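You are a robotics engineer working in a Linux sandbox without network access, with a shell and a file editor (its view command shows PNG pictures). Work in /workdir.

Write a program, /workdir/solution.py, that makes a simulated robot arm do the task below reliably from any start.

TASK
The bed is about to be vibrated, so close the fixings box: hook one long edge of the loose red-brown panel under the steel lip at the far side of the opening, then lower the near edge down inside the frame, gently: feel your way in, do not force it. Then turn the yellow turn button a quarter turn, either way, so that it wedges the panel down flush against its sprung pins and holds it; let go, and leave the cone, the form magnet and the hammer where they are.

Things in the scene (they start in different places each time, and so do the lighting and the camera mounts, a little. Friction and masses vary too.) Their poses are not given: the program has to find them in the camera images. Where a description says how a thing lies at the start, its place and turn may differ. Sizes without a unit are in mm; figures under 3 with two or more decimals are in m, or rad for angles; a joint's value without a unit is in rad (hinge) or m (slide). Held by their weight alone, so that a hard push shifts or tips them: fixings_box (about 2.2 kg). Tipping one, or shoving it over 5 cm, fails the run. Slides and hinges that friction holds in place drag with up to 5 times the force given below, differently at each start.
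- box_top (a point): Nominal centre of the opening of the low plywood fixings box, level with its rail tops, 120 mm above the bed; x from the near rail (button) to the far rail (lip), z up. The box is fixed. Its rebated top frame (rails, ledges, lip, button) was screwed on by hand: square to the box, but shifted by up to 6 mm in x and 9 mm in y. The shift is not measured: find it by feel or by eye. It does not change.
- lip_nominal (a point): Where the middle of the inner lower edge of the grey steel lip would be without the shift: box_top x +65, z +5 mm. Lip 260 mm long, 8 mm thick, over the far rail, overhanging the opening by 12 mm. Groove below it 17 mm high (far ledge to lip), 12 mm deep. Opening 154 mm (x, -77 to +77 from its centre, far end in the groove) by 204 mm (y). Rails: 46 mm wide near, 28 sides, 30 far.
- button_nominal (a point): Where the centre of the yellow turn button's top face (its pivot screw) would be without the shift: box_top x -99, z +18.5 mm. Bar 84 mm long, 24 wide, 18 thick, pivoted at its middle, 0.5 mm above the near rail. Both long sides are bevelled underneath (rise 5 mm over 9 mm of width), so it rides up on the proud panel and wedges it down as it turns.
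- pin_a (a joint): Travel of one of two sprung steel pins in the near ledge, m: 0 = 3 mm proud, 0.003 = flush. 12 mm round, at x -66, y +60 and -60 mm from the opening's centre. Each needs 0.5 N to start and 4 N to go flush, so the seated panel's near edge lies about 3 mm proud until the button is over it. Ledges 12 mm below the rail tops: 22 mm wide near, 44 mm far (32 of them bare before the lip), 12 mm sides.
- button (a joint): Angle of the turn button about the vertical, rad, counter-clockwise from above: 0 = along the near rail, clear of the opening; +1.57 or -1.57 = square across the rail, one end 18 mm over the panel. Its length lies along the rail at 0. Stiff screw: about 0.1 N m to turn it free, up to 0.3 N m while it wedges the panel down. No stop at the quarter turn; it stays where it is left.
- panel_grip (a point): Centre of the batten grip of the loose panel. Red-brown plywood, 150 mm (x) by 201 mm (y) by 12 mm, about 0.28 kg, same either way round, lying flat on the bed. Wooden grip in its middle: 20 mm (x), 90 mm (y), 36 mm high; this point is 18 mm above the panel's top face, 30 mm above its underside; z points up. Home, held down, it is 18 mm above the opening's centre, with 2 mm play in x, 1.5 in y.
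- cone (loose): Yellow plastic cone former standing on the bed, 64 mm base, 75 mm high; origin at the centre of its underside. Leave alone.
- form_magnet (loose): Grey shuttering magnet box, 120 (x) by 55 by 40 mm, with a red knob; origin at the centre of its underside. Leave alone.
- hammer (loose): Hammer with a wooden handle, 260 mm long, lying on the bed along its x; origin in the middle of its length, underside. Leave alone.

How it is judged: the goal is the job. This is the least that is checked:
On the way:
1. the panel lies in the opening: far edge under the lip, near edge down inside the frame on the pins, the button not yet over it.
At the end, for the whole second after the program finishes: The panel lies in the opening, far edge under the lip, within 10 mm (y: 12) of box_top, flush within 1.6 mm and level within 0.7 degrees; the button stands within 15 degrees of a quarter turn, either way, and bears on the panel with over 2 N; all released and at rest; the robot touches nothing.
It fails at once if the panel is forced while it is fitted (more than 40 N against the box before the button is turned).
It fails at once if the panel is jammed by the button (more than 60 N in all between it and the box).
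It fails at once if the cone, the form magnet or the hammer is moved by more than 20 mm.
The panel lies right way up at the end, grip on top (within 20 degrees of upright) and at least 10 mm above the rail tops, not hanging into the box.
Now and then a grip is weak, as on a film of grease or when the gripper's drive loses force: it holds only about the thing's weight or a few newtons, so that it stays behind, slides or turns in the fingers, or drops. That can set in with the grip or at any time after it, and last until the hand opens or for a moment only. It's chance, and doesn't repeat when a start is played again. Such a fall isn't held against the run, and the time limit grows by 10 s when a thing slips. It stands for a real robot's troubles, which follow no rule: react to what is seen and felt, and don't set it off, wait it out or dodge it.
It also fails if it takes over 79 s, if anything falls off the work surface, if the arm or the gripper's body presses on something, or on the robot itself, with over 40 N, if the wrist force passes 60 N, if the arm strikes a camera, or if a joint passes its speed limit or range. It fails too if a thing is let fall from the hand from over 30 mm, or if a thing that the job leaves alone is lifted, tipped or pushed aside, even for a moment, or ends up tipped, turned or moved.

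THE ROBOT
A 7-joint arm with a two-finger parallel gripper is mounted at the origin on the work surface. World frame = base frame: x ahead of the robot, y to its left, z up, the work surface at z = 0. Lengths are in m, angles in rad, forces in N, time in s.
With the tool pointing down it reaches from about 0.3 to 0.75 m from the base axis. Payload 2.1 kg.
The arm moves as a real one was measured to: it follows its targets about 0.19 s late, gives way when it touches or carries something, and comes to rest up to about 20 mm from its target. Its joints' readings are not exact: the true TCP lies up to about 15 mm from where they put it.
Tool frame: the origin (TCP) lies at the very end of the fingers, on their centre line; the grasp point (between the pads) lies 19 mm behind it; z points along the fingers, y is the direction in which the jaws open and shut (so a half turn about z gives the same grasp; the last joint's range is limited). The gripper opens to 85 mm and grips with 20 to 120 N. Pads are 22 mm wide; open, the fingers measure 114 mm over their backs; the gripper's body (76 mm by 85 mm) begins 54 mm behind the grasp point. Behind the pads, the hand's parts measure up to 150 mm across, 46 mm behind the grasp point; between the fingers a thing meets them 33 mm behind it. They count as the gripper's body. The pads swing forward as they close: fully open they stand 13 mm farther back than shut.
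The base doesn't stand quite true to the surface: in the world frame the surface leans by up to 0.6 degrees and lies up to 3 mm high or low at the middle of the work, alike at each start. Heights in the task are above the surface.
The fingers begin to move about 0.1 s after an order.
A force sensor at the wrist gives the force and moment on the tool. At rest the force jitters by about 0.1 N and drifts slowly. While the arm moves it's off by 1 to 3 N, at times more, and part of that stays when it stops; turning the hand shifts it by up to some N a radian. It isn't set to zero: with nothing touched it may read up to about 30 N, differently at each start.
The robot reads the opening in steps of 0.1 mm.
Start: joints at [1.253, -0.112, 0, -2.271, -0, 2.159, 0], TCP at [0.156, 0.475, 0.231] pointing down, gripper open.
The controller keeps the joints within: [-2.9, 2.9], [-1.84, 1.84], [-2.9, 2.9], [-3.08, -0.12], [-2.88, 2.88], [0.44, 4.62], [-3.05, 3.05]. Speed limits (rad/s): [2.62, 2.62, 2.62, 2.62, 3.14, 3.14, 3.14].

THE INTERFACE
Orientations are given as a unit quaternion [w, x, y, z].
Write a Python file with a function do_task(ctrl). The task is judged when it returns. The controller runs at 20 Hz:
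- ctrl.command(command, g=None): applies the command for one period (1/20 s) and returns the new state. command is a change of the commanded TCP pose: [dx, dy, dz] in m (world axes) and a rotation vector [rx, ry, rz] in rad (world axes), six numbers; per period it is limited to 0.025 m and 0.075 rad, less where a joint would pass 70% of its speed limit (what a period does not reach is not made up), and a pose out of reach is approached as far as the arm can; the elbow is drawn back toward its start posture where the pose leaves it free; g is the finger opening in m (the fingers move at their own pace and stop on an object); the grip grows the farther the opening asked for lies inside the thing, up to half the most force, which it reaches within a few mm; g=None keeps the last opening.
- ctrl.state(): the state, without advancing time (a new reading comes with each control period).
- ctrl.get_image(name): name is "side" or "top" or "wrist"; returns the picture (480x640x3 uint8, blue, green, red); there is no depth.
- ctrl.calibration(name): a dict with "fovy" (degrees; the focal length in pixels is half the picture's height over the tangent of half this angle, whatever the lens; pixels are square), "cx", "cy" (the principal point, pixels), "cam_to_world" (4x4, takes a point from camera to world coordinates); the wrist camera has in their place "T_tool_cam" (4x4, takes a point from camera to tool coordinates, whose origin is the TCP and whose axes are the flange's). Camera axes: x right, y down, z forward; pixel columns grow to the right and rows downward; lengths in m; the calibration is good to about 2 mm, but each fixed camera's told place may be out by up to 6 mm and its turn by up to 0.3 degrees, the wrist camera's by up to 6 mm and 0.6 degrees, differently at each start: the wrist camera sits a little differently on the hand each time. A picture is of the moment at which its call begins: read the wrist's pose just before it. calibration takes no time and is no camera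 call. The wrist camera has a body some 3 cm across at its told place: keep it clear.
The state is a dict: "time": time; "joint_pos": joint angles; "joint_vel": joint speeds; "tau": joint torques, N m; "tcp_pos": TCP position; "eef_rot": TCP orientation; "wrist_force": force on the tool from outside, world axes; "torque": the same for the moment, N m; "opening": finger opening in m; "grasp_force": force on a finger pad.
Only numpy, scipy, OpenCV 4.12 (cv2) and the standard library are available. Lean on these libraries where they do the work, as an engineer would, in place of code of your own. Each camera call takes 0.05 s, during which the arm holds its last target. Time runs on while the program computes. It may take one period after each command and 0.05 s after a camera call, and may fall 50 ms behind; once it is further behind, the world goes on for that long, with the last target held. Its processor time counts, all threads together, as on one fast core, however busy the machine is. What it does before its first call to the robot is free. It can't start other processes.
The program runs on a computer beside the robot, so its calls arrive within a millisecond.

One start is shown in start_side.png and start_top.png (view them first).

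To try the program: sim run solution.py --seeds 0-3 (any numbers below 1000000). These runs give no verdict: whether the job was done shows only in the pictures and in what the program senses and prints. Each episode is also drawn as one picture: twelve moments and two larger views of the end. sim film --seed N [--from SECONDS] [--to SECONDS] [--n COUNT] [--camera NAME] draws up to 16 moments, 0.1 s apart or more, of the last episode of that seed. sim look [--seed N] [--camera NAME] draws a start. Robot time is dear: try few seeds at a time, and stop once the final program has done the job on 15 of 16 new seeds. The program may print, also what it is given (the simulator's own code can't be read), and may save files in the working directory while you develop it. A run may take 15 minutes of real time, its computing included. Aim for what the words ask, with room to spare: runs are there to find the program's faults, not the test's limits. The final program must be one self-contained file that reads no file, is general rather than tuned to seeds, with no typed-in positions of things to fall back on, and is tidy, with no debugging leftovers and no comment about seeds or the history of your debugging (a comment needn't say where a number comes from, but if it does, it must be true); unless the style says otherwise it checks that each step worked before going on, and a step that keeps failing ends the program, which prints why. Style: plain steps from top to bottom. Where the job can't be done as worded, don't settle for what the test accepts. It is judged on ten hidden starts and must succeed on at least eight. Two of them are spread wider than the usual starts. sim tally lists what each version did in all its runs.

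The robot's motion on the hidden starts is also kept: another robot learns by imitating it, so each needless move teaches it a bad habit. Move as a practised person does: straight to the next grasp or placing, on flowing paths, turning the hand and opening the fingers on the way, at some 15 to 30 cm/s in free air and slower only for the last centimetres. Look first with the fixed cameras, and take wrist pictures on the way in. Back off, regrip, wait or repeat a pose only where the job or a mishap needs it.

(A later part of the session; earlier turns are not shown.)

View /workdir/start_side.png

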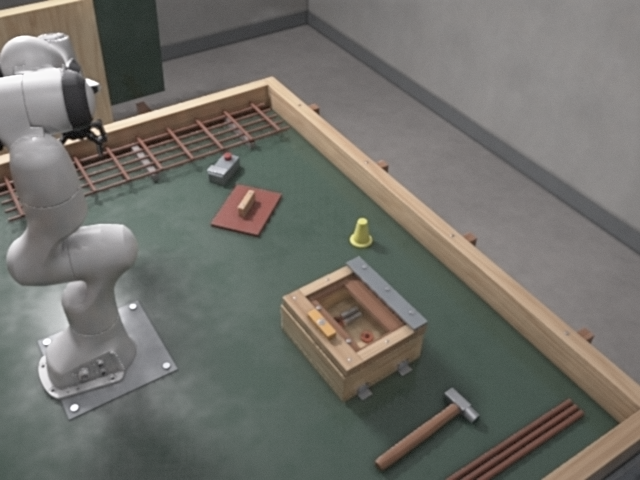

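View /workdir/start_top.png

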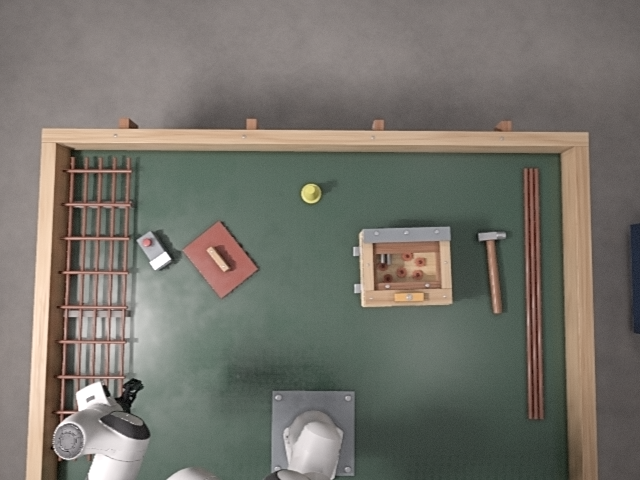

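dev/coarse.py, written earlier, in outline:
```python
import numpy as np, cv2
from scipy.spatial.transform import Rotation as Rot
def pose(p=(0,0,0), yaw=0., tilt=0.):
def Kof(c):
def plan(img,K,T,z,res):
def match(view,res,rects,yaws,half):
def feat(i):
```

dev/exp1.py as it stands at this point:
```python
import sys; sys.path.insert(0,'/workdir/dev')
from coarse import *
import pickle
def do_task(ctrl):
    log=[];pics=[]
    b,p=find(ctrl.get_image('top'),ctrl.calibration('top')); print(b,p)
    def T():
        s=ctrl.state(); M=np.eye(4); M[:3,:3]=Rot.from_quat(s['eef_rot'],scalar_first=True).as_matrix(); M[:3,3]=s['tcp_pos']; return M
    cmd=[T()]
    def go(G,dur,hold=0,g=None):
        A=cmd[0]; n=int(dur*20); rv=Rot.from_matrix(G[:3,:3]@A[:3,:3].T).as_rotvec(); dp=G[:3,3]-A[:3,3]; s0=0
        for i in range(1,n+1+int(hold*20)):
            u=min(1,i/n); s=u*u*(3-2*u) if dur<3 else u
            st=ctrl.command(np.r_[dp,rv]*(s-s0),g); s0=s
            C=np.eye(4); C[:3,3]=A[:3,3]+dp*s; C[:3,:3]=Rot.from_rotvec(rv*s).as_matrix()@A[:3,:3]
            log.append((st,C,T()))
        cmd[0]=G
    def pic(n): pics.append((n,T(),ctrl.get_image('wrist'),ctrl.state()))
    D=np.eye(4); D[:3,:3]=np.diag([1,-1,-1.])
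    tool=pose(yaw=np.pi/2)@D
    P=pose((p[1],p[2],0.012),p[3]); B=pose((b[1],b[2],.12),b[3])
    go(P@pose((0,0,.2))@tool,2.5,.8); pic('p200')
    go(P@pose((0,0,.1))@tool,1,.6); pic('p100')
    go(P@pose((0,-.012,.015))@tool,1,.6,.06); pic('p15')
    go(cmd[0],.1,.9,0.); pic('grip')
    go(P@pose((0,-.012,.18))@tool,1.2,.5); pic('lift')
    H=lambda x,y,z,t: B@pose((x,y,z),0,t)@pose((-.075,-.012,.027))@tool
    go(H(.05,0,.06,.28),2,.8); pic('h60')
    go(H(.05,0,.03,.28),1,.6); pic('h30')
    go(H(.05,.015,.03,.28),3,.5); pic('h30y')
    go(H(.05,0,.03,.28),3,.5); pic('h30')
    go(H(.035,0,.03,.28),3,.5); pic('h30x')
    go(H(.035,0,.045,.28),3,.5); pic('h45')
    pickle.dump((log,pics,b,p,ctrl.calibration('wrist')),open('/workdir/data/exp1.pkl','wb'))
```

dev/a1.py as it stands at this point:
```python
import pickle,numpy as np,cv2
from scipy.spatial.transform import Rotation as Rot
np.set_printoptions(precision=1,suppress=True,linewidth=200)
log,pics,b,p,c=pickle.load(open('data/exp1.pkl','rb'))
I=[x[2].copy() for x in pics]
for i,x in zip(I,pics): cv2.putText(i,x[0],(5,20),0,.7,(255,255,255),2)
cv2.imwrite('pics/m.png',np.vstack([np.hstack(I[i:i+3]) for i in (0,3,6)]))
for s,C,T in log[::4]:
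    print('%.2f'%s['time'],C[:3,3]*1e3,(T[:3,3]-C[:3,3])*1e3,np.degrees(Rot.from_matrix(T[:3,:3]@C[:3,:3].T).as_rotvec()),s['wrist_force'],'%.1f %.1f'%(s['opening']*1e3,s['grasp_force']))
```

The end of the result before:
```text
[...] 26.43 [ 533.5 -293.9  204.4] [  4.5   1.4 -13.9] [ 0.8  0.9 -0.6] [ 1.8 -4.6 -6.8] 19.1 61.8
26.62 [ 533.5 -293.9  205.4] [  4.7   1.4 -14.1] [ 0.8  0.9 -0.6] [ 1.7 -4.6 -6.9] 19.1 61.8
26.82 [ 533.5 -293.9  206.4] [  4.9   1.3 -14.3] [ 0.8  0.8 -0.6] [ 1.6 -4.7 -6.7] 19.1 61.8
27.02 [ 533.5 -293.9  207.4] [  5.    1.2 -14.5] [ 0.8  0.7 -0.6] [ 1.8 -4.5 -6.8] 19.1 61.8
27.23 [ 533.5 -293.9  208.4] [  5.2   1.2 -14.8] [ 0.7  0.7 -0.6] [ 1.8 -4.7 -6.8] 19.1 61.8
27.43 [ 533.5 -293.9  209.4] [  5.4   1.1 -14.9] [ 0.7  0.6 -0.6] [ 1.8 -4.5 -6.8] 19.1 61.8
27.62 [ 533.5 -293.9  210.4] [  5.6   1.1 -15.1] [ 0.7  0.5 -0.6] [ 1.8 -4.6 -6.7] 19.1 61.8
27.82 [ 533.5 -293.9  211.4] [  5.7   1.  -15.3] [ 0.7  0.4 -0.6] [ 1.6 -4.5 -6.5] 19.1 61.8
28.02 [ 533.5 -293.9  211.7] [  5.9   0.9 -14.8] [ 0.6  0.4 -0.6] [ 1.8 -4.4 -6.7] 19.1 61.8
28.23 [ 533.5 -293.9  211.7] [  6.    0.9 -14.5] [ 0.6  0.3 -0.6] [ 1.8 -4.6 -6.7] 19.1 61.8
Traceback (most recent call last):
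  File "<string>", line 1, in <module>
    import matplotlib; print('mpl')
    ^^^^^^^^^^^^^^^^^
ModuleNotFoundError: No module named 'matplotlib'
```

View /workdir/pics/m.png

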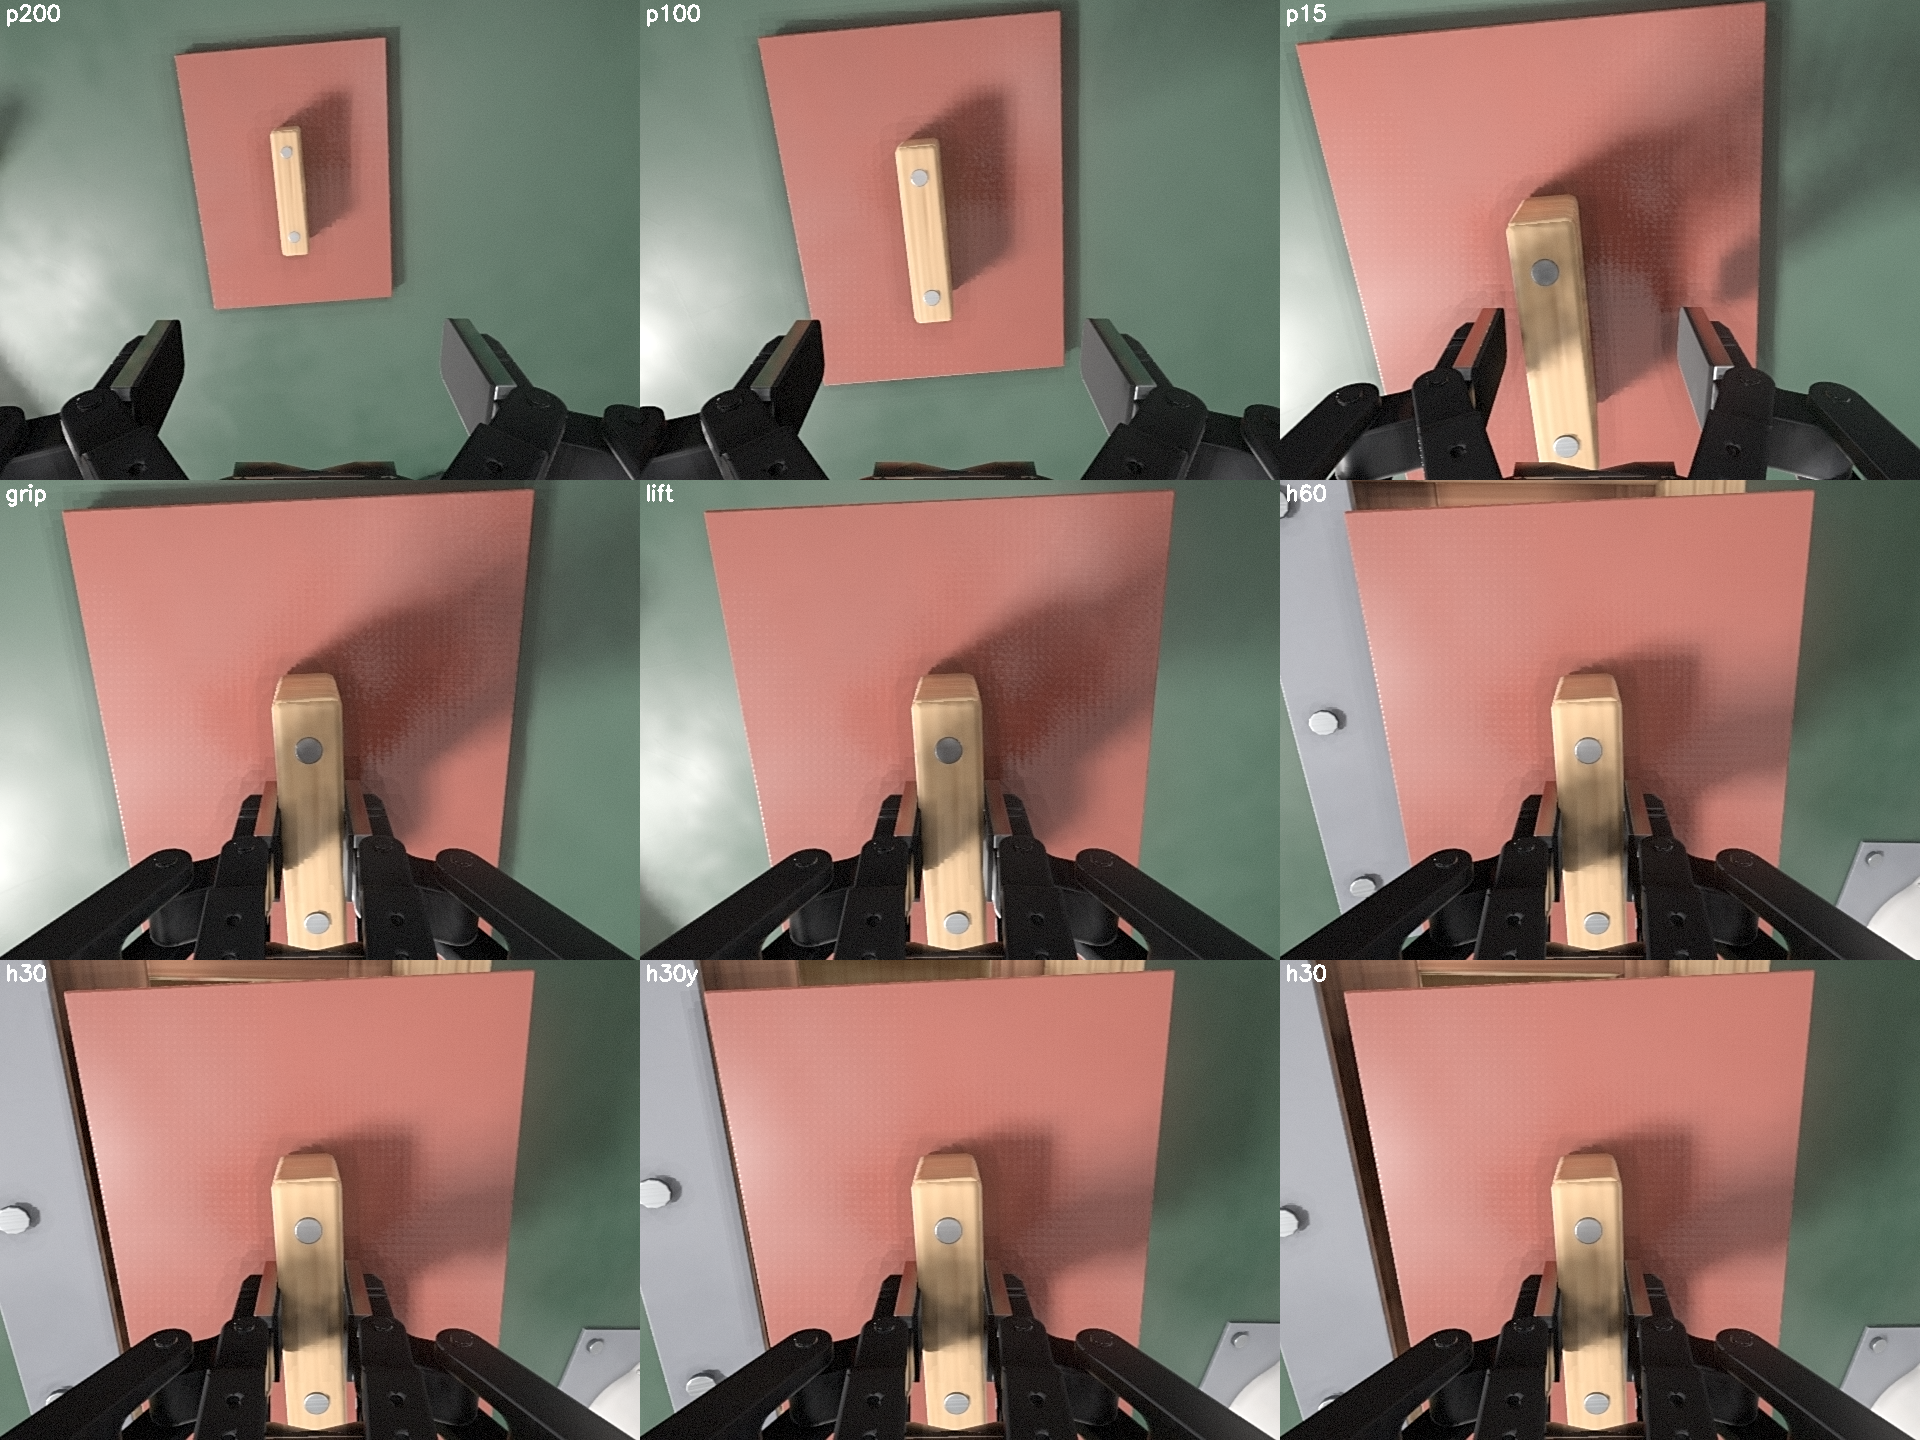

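```bash
cd /workdir; cat > dev/exp2.py <<'E'
import sys; sys.path.insert(0,'/workdir/dev')
from coarse import *
import pickle
def diff(A,B): return np.r_[A[:3,3]-B[:3,3],Rot.from_matrix(A[:3,:3]@B[:3,:3].T).as_rotvec()]
def add(A,d):
    C=np.eye(4); C[:3,3]=A[:3,3]+d[:3]; C[:3,:3]=Rot.from_rotvec(d[3:]).as_matrix()@A[:3,:3]; return C
def do_task(ctrl):
    log=[];pics=[]
    top=ctrl.get_image('top')
    b,p=find(top,ctrl.calibration('top')); print(b,p)
    def T():
        s=ctrl.state(); M=np.eye(4); M[:3,:3]=Rot.from_quat(s['eef_rot'],scalar_first=True).as_matrix(); M[:3,3]=s['tcp_pos']; return M
    S=dict(cmd=T(),ref=T(),I=np.zeros(6),kp=.5,ki=2,ks=0)
    def go(G,dur,hold=0,g=None):
        A=S['ref']; d=diff(G,A); n=int(dur*20)
        def r(i):
            u=np.clip(i/n,0,1); return add(A,d*u*u*(3-2*u))
        for i in range(0,n+int(hold*20)):
            e=diff(r(i-3),T())
            S['I']+=.05*(S['ki']*e+S['ks']*np.clip(e,-np.r_[[.0007]*3,[.003]*3],np.r_[[.0007]*3,[.003]*3]))
            C=add(r(i+1),S['I']+S['kp']*e)
            ctrl.command(diff(C,S['cmd']),g); S['cmd']=C
            log.append((ctrl.state(),r(i-2),T(),C,(S['kp'],S['ki'],S['ks'])))
        S['ref']=G
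    def pic(n): pics.append((n,T(),ctrl.get_image('wrist'),ctrl.state()))
    D=np.eye(4); D[:3,:3]=np.diag([1,-1,-1.])
    tool=pose(yaw=np.pi/2)@D
    B=pose((b[1],b[2],.12),b[3])
    go(B@pose((0,.03,.2))@tool,2,.8); pic('b200')
    go(B@pose((0,.03,.12))@tool,.8,.8); pic('b120')
    go(B@pose((.04,0,.07))@tool,.8,.8); pic('b70')
    for k in [(.5,3,0),(1,5,0),(1,3,10),(2,5,15)]:
        S['kp'],S['ki'],S['ks']=k
        go(B@pose((.035,0.005,.065))@tool,.4,1.0)
        go(B@pose((.04,0,.07))@tool,.4,1.0); 
    pic('b70')
    S['kp'],S['ki'],S['ks']=1,3,0
    go(B@pose((-.099,0,.08))@tool,1,.6,.05); pic('btn')
    go(B@pose((-.099,0,.08),-np.pi/2)@tool,1.8,.6); pic('btn2')
    pickle.dump((log,pics,b,p,ctrl.calibration('wrist'),top,ctrl.calibration('top')),open('/workdir/data/exp2.pkl','wb'))
E
sim run dev/exp2.py --seeds 2
cat > dev/a2.py <<'E'
import pickle,numpy as np,cv2
from scipy.spatial.transform import Rotation as Rot
np.set_printoptions(precision=1,suppress=True,linewidth=200)
log,pics,b,p,c,*_=pickle.load(open('data/exp2.pkl','rb'))
I=[x[2].copy() for x in pics]
for i,x in zip(I,pics): cv2.putText(i,x[0],(5,20),0,.7,(255,255,255),2)
cv2.imwrite('pics/m.png',np.vstack([np.hstack(I[i:i+3]) for i in (0,3)]))
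for s,R,T,C,k in log[::3]:
    print('%.2f'%s['time'],k,R[:3,3]*1e3,(T[:3,3]-R[:3,3])*1e3,np.degrees(Rot.from_matrix(T[:3,:3]@R[:3,:3].T).as_rotvec()),(C[:3,3]-R[:3,3])*1e3)
E
python3 dev/a2.py
```

View /workdir/pics/m.png

```text
seed 2: ran (23.1 s, 0.25 s of it while the program computed)
  peaks (forces smoothed over 0.04 s; joint_speed as a share of its limit): {'wrist_N': 8.99, 'joint_speed': 0.57}
  printed:
    (0.8328718543052673, 0.494, 0.27, np.float64(-0.20943951023931956)) (0.9301507472991943, 0.632, -0.26999999999999996, np.float64(0.20943951023931956))
seed 2 drawn, picture: /workdir/pics/film_4_2.png
1 run
0.35 (0.5, 2, 0) [156.2 474.7 229. ] [-0. -0. -0.] [-0.  0.  0.] [ 0.6 -0.3  0.2]
0.50 (0.5, 2, 0) [156.8 474.4 229.2] [-0.5  0.3 -0.2] [ 0.  0. -0.] [ 9.  -4.6  2.4]
0.65 (0.5, 2, 0) [165.8 469.8 231.5] [-5.1  3.4 -2.5] [ 0.   0.1 -0.4] [ 20.6 -10.7   5.8]
0.80 (0.5, 2, 0) [184.1 460.5 236.4] [-5.6  6.5 -6.4] [ 0.1  0.1 -0.4] [ 31.3 -17.7  10.9]
0.95 (0.5, 2, 0) [209.9 447.3 243.2] [-0.6  5.8 -7.7] [ 0.4  0.  -0.3] [ 36.3 -23.2  15.8]
1.10 (0.5, 2, 0) [241.6 431.2 251.6] [ 1.2  1.6 -4.9] [ 0.3  0.  -0.4] [ 38.5 -24.6  18.2]
1.25 (0.5, 2, 0) [277.3 413.  261. ] [-1.2  0.2 -0.6] [ 0.5 -0.  -0.3] [ 41.4 -24.9  17.6]
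1.40 (0.5, 2, 0) [315.3 393.6 271.1] [-4.  -0.3  1.3] [ 0.6 -0.2 -0.2] [ 44.  -25.1  16.4]
1.55 (0.5, 2, 0) [353.9 373.9 281.3] [-5.  -2.9  2.5] [ 0.8 -0.2 -0.1] [ 45.2 -23.1  14.9]
1.70 (0.5, 2, 0) [391.4 354.8 291.2] [-3.4 -4.6  2.7] [ 0.6 -0.4 -0.1] [ 43.2 -19.5  13. ]
1.85 (0.5, 2, 0) [425.9 337.2 300.3] [-1.  -4.9  1.6] [-0.1 -0.7 -0. ] [ 38.2 -15.3  11.4]
2.00 (0.5, 2, 0) [455.8 322.  308.3] [ 0.2 -3.7  0. ] [-0.5 -0.7  0. ] [ 31.  -10.9  10.2]
2.15 (0.5, 2, 0) [479.3 310.  314.5] [ 1.3 -2.2 -0.6] [-0.5 -0.4  0. ] [22.3 -6.8  8.6]
2.30 (0.5, 2, 0) [494.7 302.2 318.5] [ 3.7 -2.3 -0.2] [-0.4 -0.3 -0. ] [10.9 -1.3  6.1]
2.45 (0.5, 2, 0) [500.2 299.3 320. ] [ 6.4 -2.8  0.2] [-0.5 -0.3 -0.1] [2.6 2.6 4.4]
2.60 (0.5, 2, 0) [500.2 299.3 320. ] [ 5.8 -0.7  0. ] [-0.4 -0.2  0.1] [0.  2.9 4.3]
2.75 (0.5, 2, 0) [500.2 299.3 320. ] [ 3.8  2.5 -0.2] [-0.4 -0.1  0.5] [-0.3  0.9  4.4]
2.90 (0.5, 2, 0) [500.2 299.3 320. ] [ 4.   2.1 -0.3] [-0.4 -0.1  0.5] [-1.1 -0.3  4.6]
3.05 (0.5, 2, 0) [500.2 299.3 320. ] [ 5.1  0.3 -0.5] [-0.3 -0.   0.3] [-3.   0.2  4.8]
3.25 (0.5, 2, 0) [500.2 299.3 320. ] [ 4.8  0.8 -0.6] [-0.3  0.   0.3] [-4.6  0.3  1.6]
3.40 (0.5, 2, 0) [500.2 299.3 316.6] [3.6 1.8 2. ] [-0.3  0.1  0.5] [ -5.6  -0.7 -10.3]
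3.55 (0.5, 2, 0) [500.2 299.3 301.4] [-0.1 -0.5  8.3] [-0.6  0.8  0.4] [ -4.7  -0.5 -21.1]
3.70 (0.5, 2, 0) [500.2 299.3 280. ] [-0.9 -1.6  9. ] [-0.4  0.6  0.3] [ -3.6   0.8 -25.4]
3.85 (0.5, 2, 0) [500.2 299.3 258.6] [-1.8 -1.9  3.3] [-0.3  0.4  0.3] [ -3.    1.5 -19.3]
4.00 (0.5, 2, 0) [500.2 299.3 243.4] [-2.8 -1.8 -2.8] [-0.5  0.6  0.3] [-1.7  2.1 -4.6]
4.15 (0.5, 2, 0) [500.2 299.3 240. ] [-1.9 -1.2 -5.6] [-0.5  0.6  0.3] [-1.1  2.3  2.1]
4.30 (0.5, 2, 0) [500.2 299.3 240. ] [-0.7 -0.9 -4.5] [-0.3  0.4  0.2] [-1.3  2.4  3.6]
4.45 (0.5, 2, 0) [500.2 299.3 240. ] [-0.4 -0.8 -3. ] [-0.1  0.3  0.2] [-1.4  2.7  4. ]
4.60 (0.5, 2, 0) [500.2 299.3 240. ] [-0.6 -0.2 -1.8] [0.  0.3 0.2] [-1.3  2.6  4.1]
4.75 (0.5, 2, 0) [500.2 299.3 240. ] [-0.7  0.1 -1.6] [0.1 0.3 0.3] [-1.   2.4  4.3]
4.95 (0.5, 2, 0) [500.2 299.3 240. ] [-0.7 -0.  -1.7] [0.1 0.3 0.2] [ 2.3 -1.2  0.3]
5.10 (0.5, 2, 0) [503.3 295.9 235.4] [-1.6  1.6  3.1] [ 0.2  0.2 -0. ] [ 7.1 -6.5 -7.2]
5.25 (0.5, 2, 0) [510.6 287.4 224.2] [-3.2  3.1  9.7] [ 0.3 -0.2 -0.8] [ 10.3 -10.3 -15.4]
5.40 (0.5, 2, 0) [519.7 277.  210.3] [-3.2  1.1  7.8] [ 0.2 -0.2 -0.9] [ 10.7  -9.7 -17.6]
5.55 (0.5, 2, 0) [528.  267.6 197.8] [-1.2 -2.2  0.5] [-0.2 -0.  -0.5] [  7.3  -4.1 -10.8]
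5.70 (0.5, 2, 0) [532.8 262.1 190.6] [ 0.1 -3.9 -5.7] [-0.4  0.2 -0.5] [ 2.3  3.  -0. ]
5.85 (0.5, 2, 0) [533.1 261.7 190. ] [ 0.3 -3.1 -6.6] [-0.3  0.2 -0.4] [1.6 4.9 4. ]
6.00 (0.5, 2, 0) [533.1 261.7 190. ] [ 0.3  1.1 -4.1] [-0.1 -0.  -0. ] [1.5 3.5 4.7]
6.15 (0.5, 2, 0) [533.1 261.7 190. ] [ 0.6  2.1 -2.4] [ 0.  -0.2  0. ] [1.3 1.8 4.6]
6.30 (0.5, 2, 0) [533.1 261.7 190. ] [ 1.5  0.4 -2. ] [ 0.1 -0.2 -0.2] [0.6 1.9 4.9]
6.50 (0.5, 3, 0) [533.1 261.7 190. ] [ 1.6  0.2 -2.1] [ 0.2 -0.1 -0.2] [-0.4  2.7  5.4]
6.65 (0.5, 3, 0) [533.  261.9 189.8] [ 1.1  1.4 -1.7] [ 0.2 -0.1 -0.1] [-2.3  4.2  4.2]
6.80 (0.5, 3, 0) [531.2 264.6 187.5] [1.6 1.1 0.5] [ 0.3 -0.1  0.2] [-3.   3.6  4. ]
6.95 (0.5, 3, 0) [529.4 267.4 185.2] [2.  1.2 2.7] [ 0.3 -0.   0.5] [-2.5  0.8  4.1]
7.10 (0.5, 3, 0) [529.3 267.6 185. ] [1.  2.3 2.4] [0.4 0.  0.6] [-2.8 -0.8  2.8]
7.25 (0.5, 3, 0) [529.3 267.6 185. ] [0.  1.2 1.1] [0.3 0.2 0.5] [-2.5 -1.6  2.5]
7.40 (0.5, 3, 0) [529.3 267.6 185. ] [-0.2 -0.1  0.3] [0.3 0.3 0.4] [-2.3 -1.1  2.7]
7.55 (0.5, 3, 0) [529.3 267.6 185. ] [-0.4  0.1  0.2] [0.3 0.3 0.2] [-2.2 -0.9  2.6]
7.70 (0.5, 3, 0) [529.3 267.6 185. ] [-0.8  1.   0.2] [0.3 0.3 0.1] [-1.7 -1.6  2.6]
7.85 (0.5, 3, 0) [529.3 267.6 185. ] [-0.7  1.   0.3] [0.1 0.2 0.1] [-1.2 -2.2  2.5]
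8.00 (0.5, 3, 0) [529.3 267.6 185. ] [-0.3  0.1  0.2] [0.  0.2 0.1] [ 0.1 -4.1  4. ]
8.15 (0.5, 3, 0) [530.5 265.7 186.6] [-0.7  0.3 -1.4] [-0.   0.2 -0.1] [ 1.  -5.1  5.5]
8.30 (0.5, 3, 0) [532.5 262.6 189.2] [-1.2  0.4 -3.7] [-0.1  0.1 -0.3] [ 0.4 -3.3  6. ]
8.45 (0.5, 3, 0) [533.1 261.7 190. ] [-0.2 -0.8 -2.5] [ 0.  -0.1 -0.5] [-0.1 -2.   6.9]
8.60 (0.5, 3, 0) [533.1 261.7 190. ] [ 0.3 -0.6 -0.3] [ 0.1 -0.3 -0.5] [-0.6 -1.3  6.4]
8.75 (0.5, 3, 0) [533.1 261.7 190. ] [-0.2  0.8  0.3] [ 0.1 -0.3 -0.3] [-0.5 -1.9  5.7]
8.90 (0.5, 3, 0) [533.1 261.7 190. ] [-0.3  1.1  0.4] [ 0.1 -0.3 -0.2] [-0.2 -2.8  5.6]
9.05 (0.5, 3, 0) [533.1 261.7 190. ] [0.1 0.2 0.4] [ 0.1 -0.3 -0.3] [-0.2 -2.8  5.4]
9.20 (0.5, 3, 0) [533.1 261.7 190. ] [ 0.4 -0.3  0.4] [ 0.1 -0.3 -0.3] [-0.5 -2.4  5.3]
9.35 (1, 5, 0) [533.1 261.7 190. ] [0.1 0.2 0.4] [ 0.1 -0.3 -0.3] [-1.4 -1.4  4.1]
9.50 (1, 5, 0) [532.5 262.6 189.2] [0.1 0.5 1.1] [ 0.1 -0.3 -0.1] [-2.5 -0.2  1.8]
9.65 (1, 5, 0) [530.5 265.7 186.6] [ 0.9 -0.5  3.3] [ 0.2 -0.2  0.1] [-2.8 -0.7 -0.8]
9.80 (1, 5, 0) [529.3 267.6 185. ] [ 0.3 -0.1  2.1] [0.1 0.  0.4] [-2.3 -1.8 -2.1]
9.95 (1, 5, 0) [529.3 267.6 185. ] [-1.2  0.6 -1.9] [-0.1  0.4  0.5] [-0.4 -3.2  1.2]
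10.10 (1, 5, 0) [529.3 267.6 185. ] [-1.  -0.2 -2.5] [-0.1  0.4  0.4] [ 0.7 -3.   4.7]
10.25 (1, 5, 0) [529.3 267.6 185. ] [-0.5 -1.  -2.4] [-0.1  0.4  0.3] [ 0.8 -1.6  6.5]
10.40 (1, 5, 0) [529.3 267.6 185. ] [-0.3 -1.  -1.4] [-0.1  0.3  0.1] [ 0.8 -0.6  7.5]
10.55 (1, 5, 0) [529.3 267.6 185. ] [-0.1 -0.4  0.2] [-0.1  0.2  0.1] [ 0.8 -0.5  6.6]
10.70 (1, 5, 0) [529.3 267.6 185. ] [-0.2  0.1  0.8] [-0.   0.1  0.1] [ 1.1 -1.2  5.4]
10.85 (1, 5, 0) [529.4 267.4 185.2] [-0.3  0.2  0.6] [-0.1  0.1  0. ] [ 2.8 -3.7  6.9]
11.00 (1, 5, 0) [531.2 264.6 187.5] [-1.3  1.3 -1.7] [-0.1  0.1 -0.1] [ 4.1 -5.2  8.5]
11.15 (1, 5, 0) [533.  261.9 189.8] [-0.7  0.4 -2.5] [-0.  -0.1 -0.5] [ 3.7 -3.6 10. ]
11.30 (1, 5, 0) [533.1 261.7 190. ] [ 2.  -1.5  0.9] [ 0.1 -0.4 -0.7] [ 0.9 -0.9  8.6]
11.45 (1, 5, 0) [533.1 261.7 190. ] [1.9 0.1 2.3] [ 0.2 -0.5 -0.5] [-1.9 -0.4  4.7]
11.60 (1, 5, 0) [533.1 261.7 190. ] [0.7 2.6 2.2] [ 0.2 -0.5 -0.1] [-1.7 -3.9  3. ]
11.75 (1, 5, 0) [533.1 261.7 190. ] [0.1 1.6 1.9] [ 0.1 -0.3 -0.1] [-1.3 -6.   1.6]
11.90 (1, 5, 0) [533.1 261.7 190. ] [ 0.3 -0.8  1. ] [ 0.  -0.1 -0.1] [-1.1 -4.2  1.1]
12.05 (1, 5, 0) [533.1 261.7 190. ] [ 0.3 -1.3 -0.1] [-0.  -0.1 -0.1] [-1.7 -2.1  1.8]
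12.20 (1, 3, 10) [533.1 261.7 190. ] [-0.3 -0.3 -0.3] [-0. -0.  0.] [-2.7  0.7  1.2]
12.35 (1, 3, 10) [531.9 263.6 188.4] [-0.1 -0.3  1.1] [0.  0.  0.2] [-2.7  1.5 -0.6]
12.50 (1, 3, 10) [529.9 266.7 185.8] [ 0.5 -1.3  2.3] [0.  0.2 0.4] [-2.3  1.3 -2.4]
12.65 (1, 3, 10) [529.3 267.6 185. ] [-0.7 -0.5 -0.4] [-0.1  0.5  0.6] [-1.6  2.  -1.9]
12.80 (1, 3, 10) [529.3 267.6 185. ] [-1.8  0.7 -2.3] [-0.2  0.6  0.2] [1.4 0.7 2.5]
12.95 (1, 3, 10) [529.3 267.6 185. ] [ 0.1  1.6 -1.6] [-0.   0.2  0. ] [ 2.2 -1.5  4.3]
13.10 (1, 3, 10) [529.3 267.6 185. ] [ 1.3  2.  -1.2] [0.1 0.  0. ] [-0.8 -4.3  5.3]
13.25 (1, 3, 10) [529.3 267.6 185. ] [ 1.8  1.3 -0.4] [ 0.  -0.1  0.1] [-2.9 -5.6  6.3]
13.40 (1, 3, 10) [529.3 267.6 185. ] [1.4 0.6 0.6] [ 0.  -0.2  0. ] [-4.9 -6.5  5.4]
13.55 (1, 3, 10) [529.3 267.6 185. ] [ 0.1 -0.1  0.6] [-0.  -0.1  0. ] [-4.6 -7.3  4.4]
13.70 (1, 3, 10) [529.9 266.7 185.8] [-0.9 -0.3 -0.9] [-0.  -0.  -0.1] [-1.6 -8.2  6.9]
13.85 (1, 3, 10) [531.9 263.6 188.4] [-1.6  0.5 -3.1] [-0.  -0.1 -0.3] [ 0.  -7.9  9.9]
14.00 (1, 3, 10) [533.1 261.7 190. ] [-0.3 -0.9 -2. ] [ 0.1 -0.3 -0.7] [ 0.1 -5.8 11.2]
14.15 (1, 3, 10) [533.1 261.7 190. ] [ 1.4 -2.2  1.9] [ 0.1 -0.3 -0.5] [-3.1 -2.2  8. ]
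14.30 (1, 3, 10) [533.1 261.7 190. ] [ 0.1 -2.   3. ] [-0.1 -0.  -0.1] [-3.8  0.   3.6]
14.45 (1, 3, 10) [533.1 261.7 190. ] [-1.1 -0.5  2.5] [-0.1  0.1  0.1] [-1.8  0.6  1.6]
14.60 (1, 3, 10) [533.1 261.7 190. ] [-1.6 -0.1  1.2] [-0.1  0.2  0.1] [0.5 0.  0.5]
14.75 (1, 3, 10) [533.1 261.7 190. ] [-1.9 -0.2 -0.3] [-0.2  0.3  0.1] [2.7 0.5 1.1]
14.90 (2, 5, 15) [533.1 261.7 190. ] [-1.8 -0.2 -0.5] [-0.2  0.3  0.1] [6.9 1.6 2.9]
15.05 (2, 5, 15) [533.  261.9 189.8] [1.4 0.8 0.8] [ 0.1 -0.3  0.1] [3.6 2.4 0.2]
15.20 (2, 5, 15) [531.2 264.6 187.5] [ 3.9 -1.6  2.8] [ 0.2 -0.4  0.1] [-6.9  3.2 -7.3]
15.35 (2, 5, 15) [529.4 267.4 185.2] [ 1.  -3.3 -0.9] [-0.1  0.2  0.3] [-8.2 10.7 -5.7]
15.50 (2, 5, 15) [529.3 267.6 185. ] [-5.   4.2 -5.9] [-0.2  0.7 -0. ] [ 5.5  2.2 11.2]
15.65 (2, 5, 15) [529.3 267.6 185. ] [-0.1  6.  -1. ] [ 0.2 -0.3 -0.4] [  9.7 -15.9  13.1]
15.80 (2, 5, 15) [529.3 267.6 185. ] [ 8.5 -7.2  5.6] [ 0.4 -0.9 -0.7] [-11.9   1.9  -4.3]
15.95 (2, 5, 15) [529.3 267.6 185. ] [ 0.4 -5.7  0.4] [-0.1  0.3  0.4] [-17.2  24.3  -7.6]
16.10 (2, 5, 15) [529.3 267.6 185. ] [-13.7  16.2  -7.3] [-0.3  1.   1.3] [ 18.2 -16.7  13.3]
16.25 (2, 5, 15) [529.3 267.6 185. ] [ 1.4  5.3 -0.8] [ 0.2 -0.4 -1. ] [ 23.3 -41.1  17.4]
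16.40 (2, 5, 15) [529.3 267.6 185. ] [ 23.5 -33.3   8.7] [ 0.2 -1.2 -1.3] [-41.5  41.1  -7.5]
16.55 (2, 5, 15) [530.5 265.7 186.6] [  1.  -10.1   2.1] [-0.4  1.   1.7] [-39.4  72.6 -10. ]
16.70 (2, 5, 15) [532.5 262.6 189.2] [-23.2  43.9  -5.5] [0.1 0.5 0.7] [ 31.2 -50.    8.8]
16.85 (2, 5, 15) [533.1 261.7 190. ] [-1.  18.3 -3.2] [ 0.3 -1.3 -1.6] [ 29.6 -94.4  13.9]
17.00 (2, 5, 15) [533.1 261.7 190. ] [ 18.4 -46.1  -0.2] [-0.9  0.5  0.1] [-34.3  45.8  10.1]
17.15 (2, 5, 15) [533.1 261.7 190. ] [  6.4 -17.9   2.6] [0.5 0.9 0.6] [-39.2  95.5   3.8]
17.30 (2, 5, 15) [533.1 261.7 190. ] [-17.1  43.9   1.8] [ 0.5 -1.2  0.3] [  4.8 -47.5  -3.9]
17.45 (2, 5, 15) [533.1 261.7 190. ] [-15.1  18.1  -3.8] [-1.5  0.1  0. ] [ 45.5 -93.    9.1]
17.60 (2, 5, 15) [533.1 261.7 190. ] [ 21.1 -43.7   2.2] [ 0.8  0.9 -1.9] [-13.2  40.3   9.4]
17.80 (1, 3, 0) [533.1 261.7 190. ] [14.2 -9.   7. ] [ 0.5 -0.8  1.5] [-35.3  39.3  -2.8]
17.95 (1, 3, 0) [529.3 262.5 190.3] [-3.8 25.7  3.2] [ 0.1 -0.4  1.6] [-24.2 -16.7  -2.9]
18.10 (1, 3, 0) [511.9 266.2 191.6] [ 23.8 -24.1  -4.1] [-0.7  0.3 -1.2] [-50.1   5.9   5.2]
18.25 (1, 3, 0) [485.3 271.9 193.5] [ 40.  -55.6  -3.5] [-0.4  1.  -1.9] [-95.   77.1  10.3]
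18.40 (1, 3, 0) [455.  278.3 195.7] [ 22.  -10.6   4.5] [0.5 0.5 1. ] [-101.9   72.8    3.8]
18.55 (1, 3, 0) [426.5 284.3 197.8] [-9.  24.4  5.3] [0.2 0.2 1.4] [-66.8  16.5  -3.9]
18.70 (1, 3, 0) [405.4 288.8 199.4] [  0.8 -15.2  -0.7] [-0.5  0.2 -0.5] [-43.8  25.6  -0.7]
18.85 (1, 3, 0) [397.2 290.6 200. ] [ 20.4 -46.1   0.5] [-0.1 -0.1 -1.8] [-64.2  83.4   0.8]
19.00 (1, 3, 0) [397.2 290.6 200. ] [  2.7 -10.6   3.4] [ 0.2 -0.5  0.7] [-66.4  84.4  -3.2]
19.15 (1, 3, 0) [397.2 290.6 200. ] [-20.   22.    2.2] [ 0.  -0.5  1.6] [-35.5  37.8  -5.3]
19.30 (1, 3, 0) [397.2 290.6 200. ] [-1.1 -3.3 -0.3] [ 0.  -0.1 -0.8] [-33.1  37.5  -3.3]
19.50 (1, 3, 0) [397.2 290.6 200. ] [ 20.8 -34.9  -1.4] [ 0.2  0.1 -1.7] [-72.   94.9  -0.9]
19.65 (1, 3, 0) [397.2 290.6 200. ] [ 0.1 -1.2 -0.1] [ 0.1 -0.2  1.3] [-67.3  87.1  -1. ]
19.80 (1, 3, 0) [397.2 290.6 200. ] [-15.5  20.6   0.8] [ 0.  -0.3  2. ] [-40.2  47.8  -2.7]
19.95 (1, 3, 0) [397.2 290.6 200. ] [ 5.2 -6.8  0.7] [ 0.2 -0.2  0.9] [-46.   54.9  -3.1]
20.10 (1, 3, 0) [397.2 290.6 200. ] [ 19.1 -28.1  -0.3] [ 0.2 -0.1 -0. ] [-73.8  95.3  -2.5]
20.25 (1, 3, 0) [397.2 290.6 200. ] [-0.5  1.  -0.7] [-0.  -0.2  0.6] [-70.7  90.4  -1.5]
20.40 (1, 3, 0) [397.2 290.6 200. ] [-17.6  23.4  -0.5] [-0.1 -0.3  1.7] [-42.2  51.3  -1.4]
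20.55 (1, 3, 0) [397.2 290.6 200. ] [ 2.6 -2.5 -0.3] [ 0.  -0.2  1. ] [-45.5  54.9  -1.2]
20.70 (1, 3, 0) [397.2 290.6 200. ] [ 18.9 -26.1  -0. ] [ 0.2 -0.2 -0.6] [-74.3  94.5  -1.7]
20.85 (1, 3, 0) [397.2 290.6 200. ] [ 0.9  0.5 -0.1] [-0.  -0.3 -0.2] [-73.6  92.3  -1.6]
21.00 (1, 3, 0) [397.2 290.6 200. ] [-17.4  24.2  -0.2] [-0.1 -0.4  0.9] [-45.4  53.5  -1.4]
21.15 (1, 3, 0) [397.2 290.6 200. ] [1.5 0.1 0. ] [ 0.  -0.3  0. ] [-46.8  54.   -1.4]
21.30 (1, 3, 0) [397.2 290.6 200. ] [ 18.7 -25.1  -0.1] [ 0.2 -0.2 -1.9] [-75.2  93.1  -1.5]
21.45 (1, 3, 0) [397.2 290.6 200. ] [ 2.4 -1.2 -0.3] [ 0.  -0.2 -1. ] [-76.5  93.7  -1.2]
21.60 (1, 3, 0) [397.2 290.6 200. ] [-16.8  23.5  -0.5] [-0.1 -0.3  0.6] [-49.2  56.   -0.9]
21.75 (1, 3, 0) [397.2 290.6 200. ] [-1.1  3.1 -0.4] [ 0.  -0.1 -1.3] [-47.5  53.2  -0.6]
```

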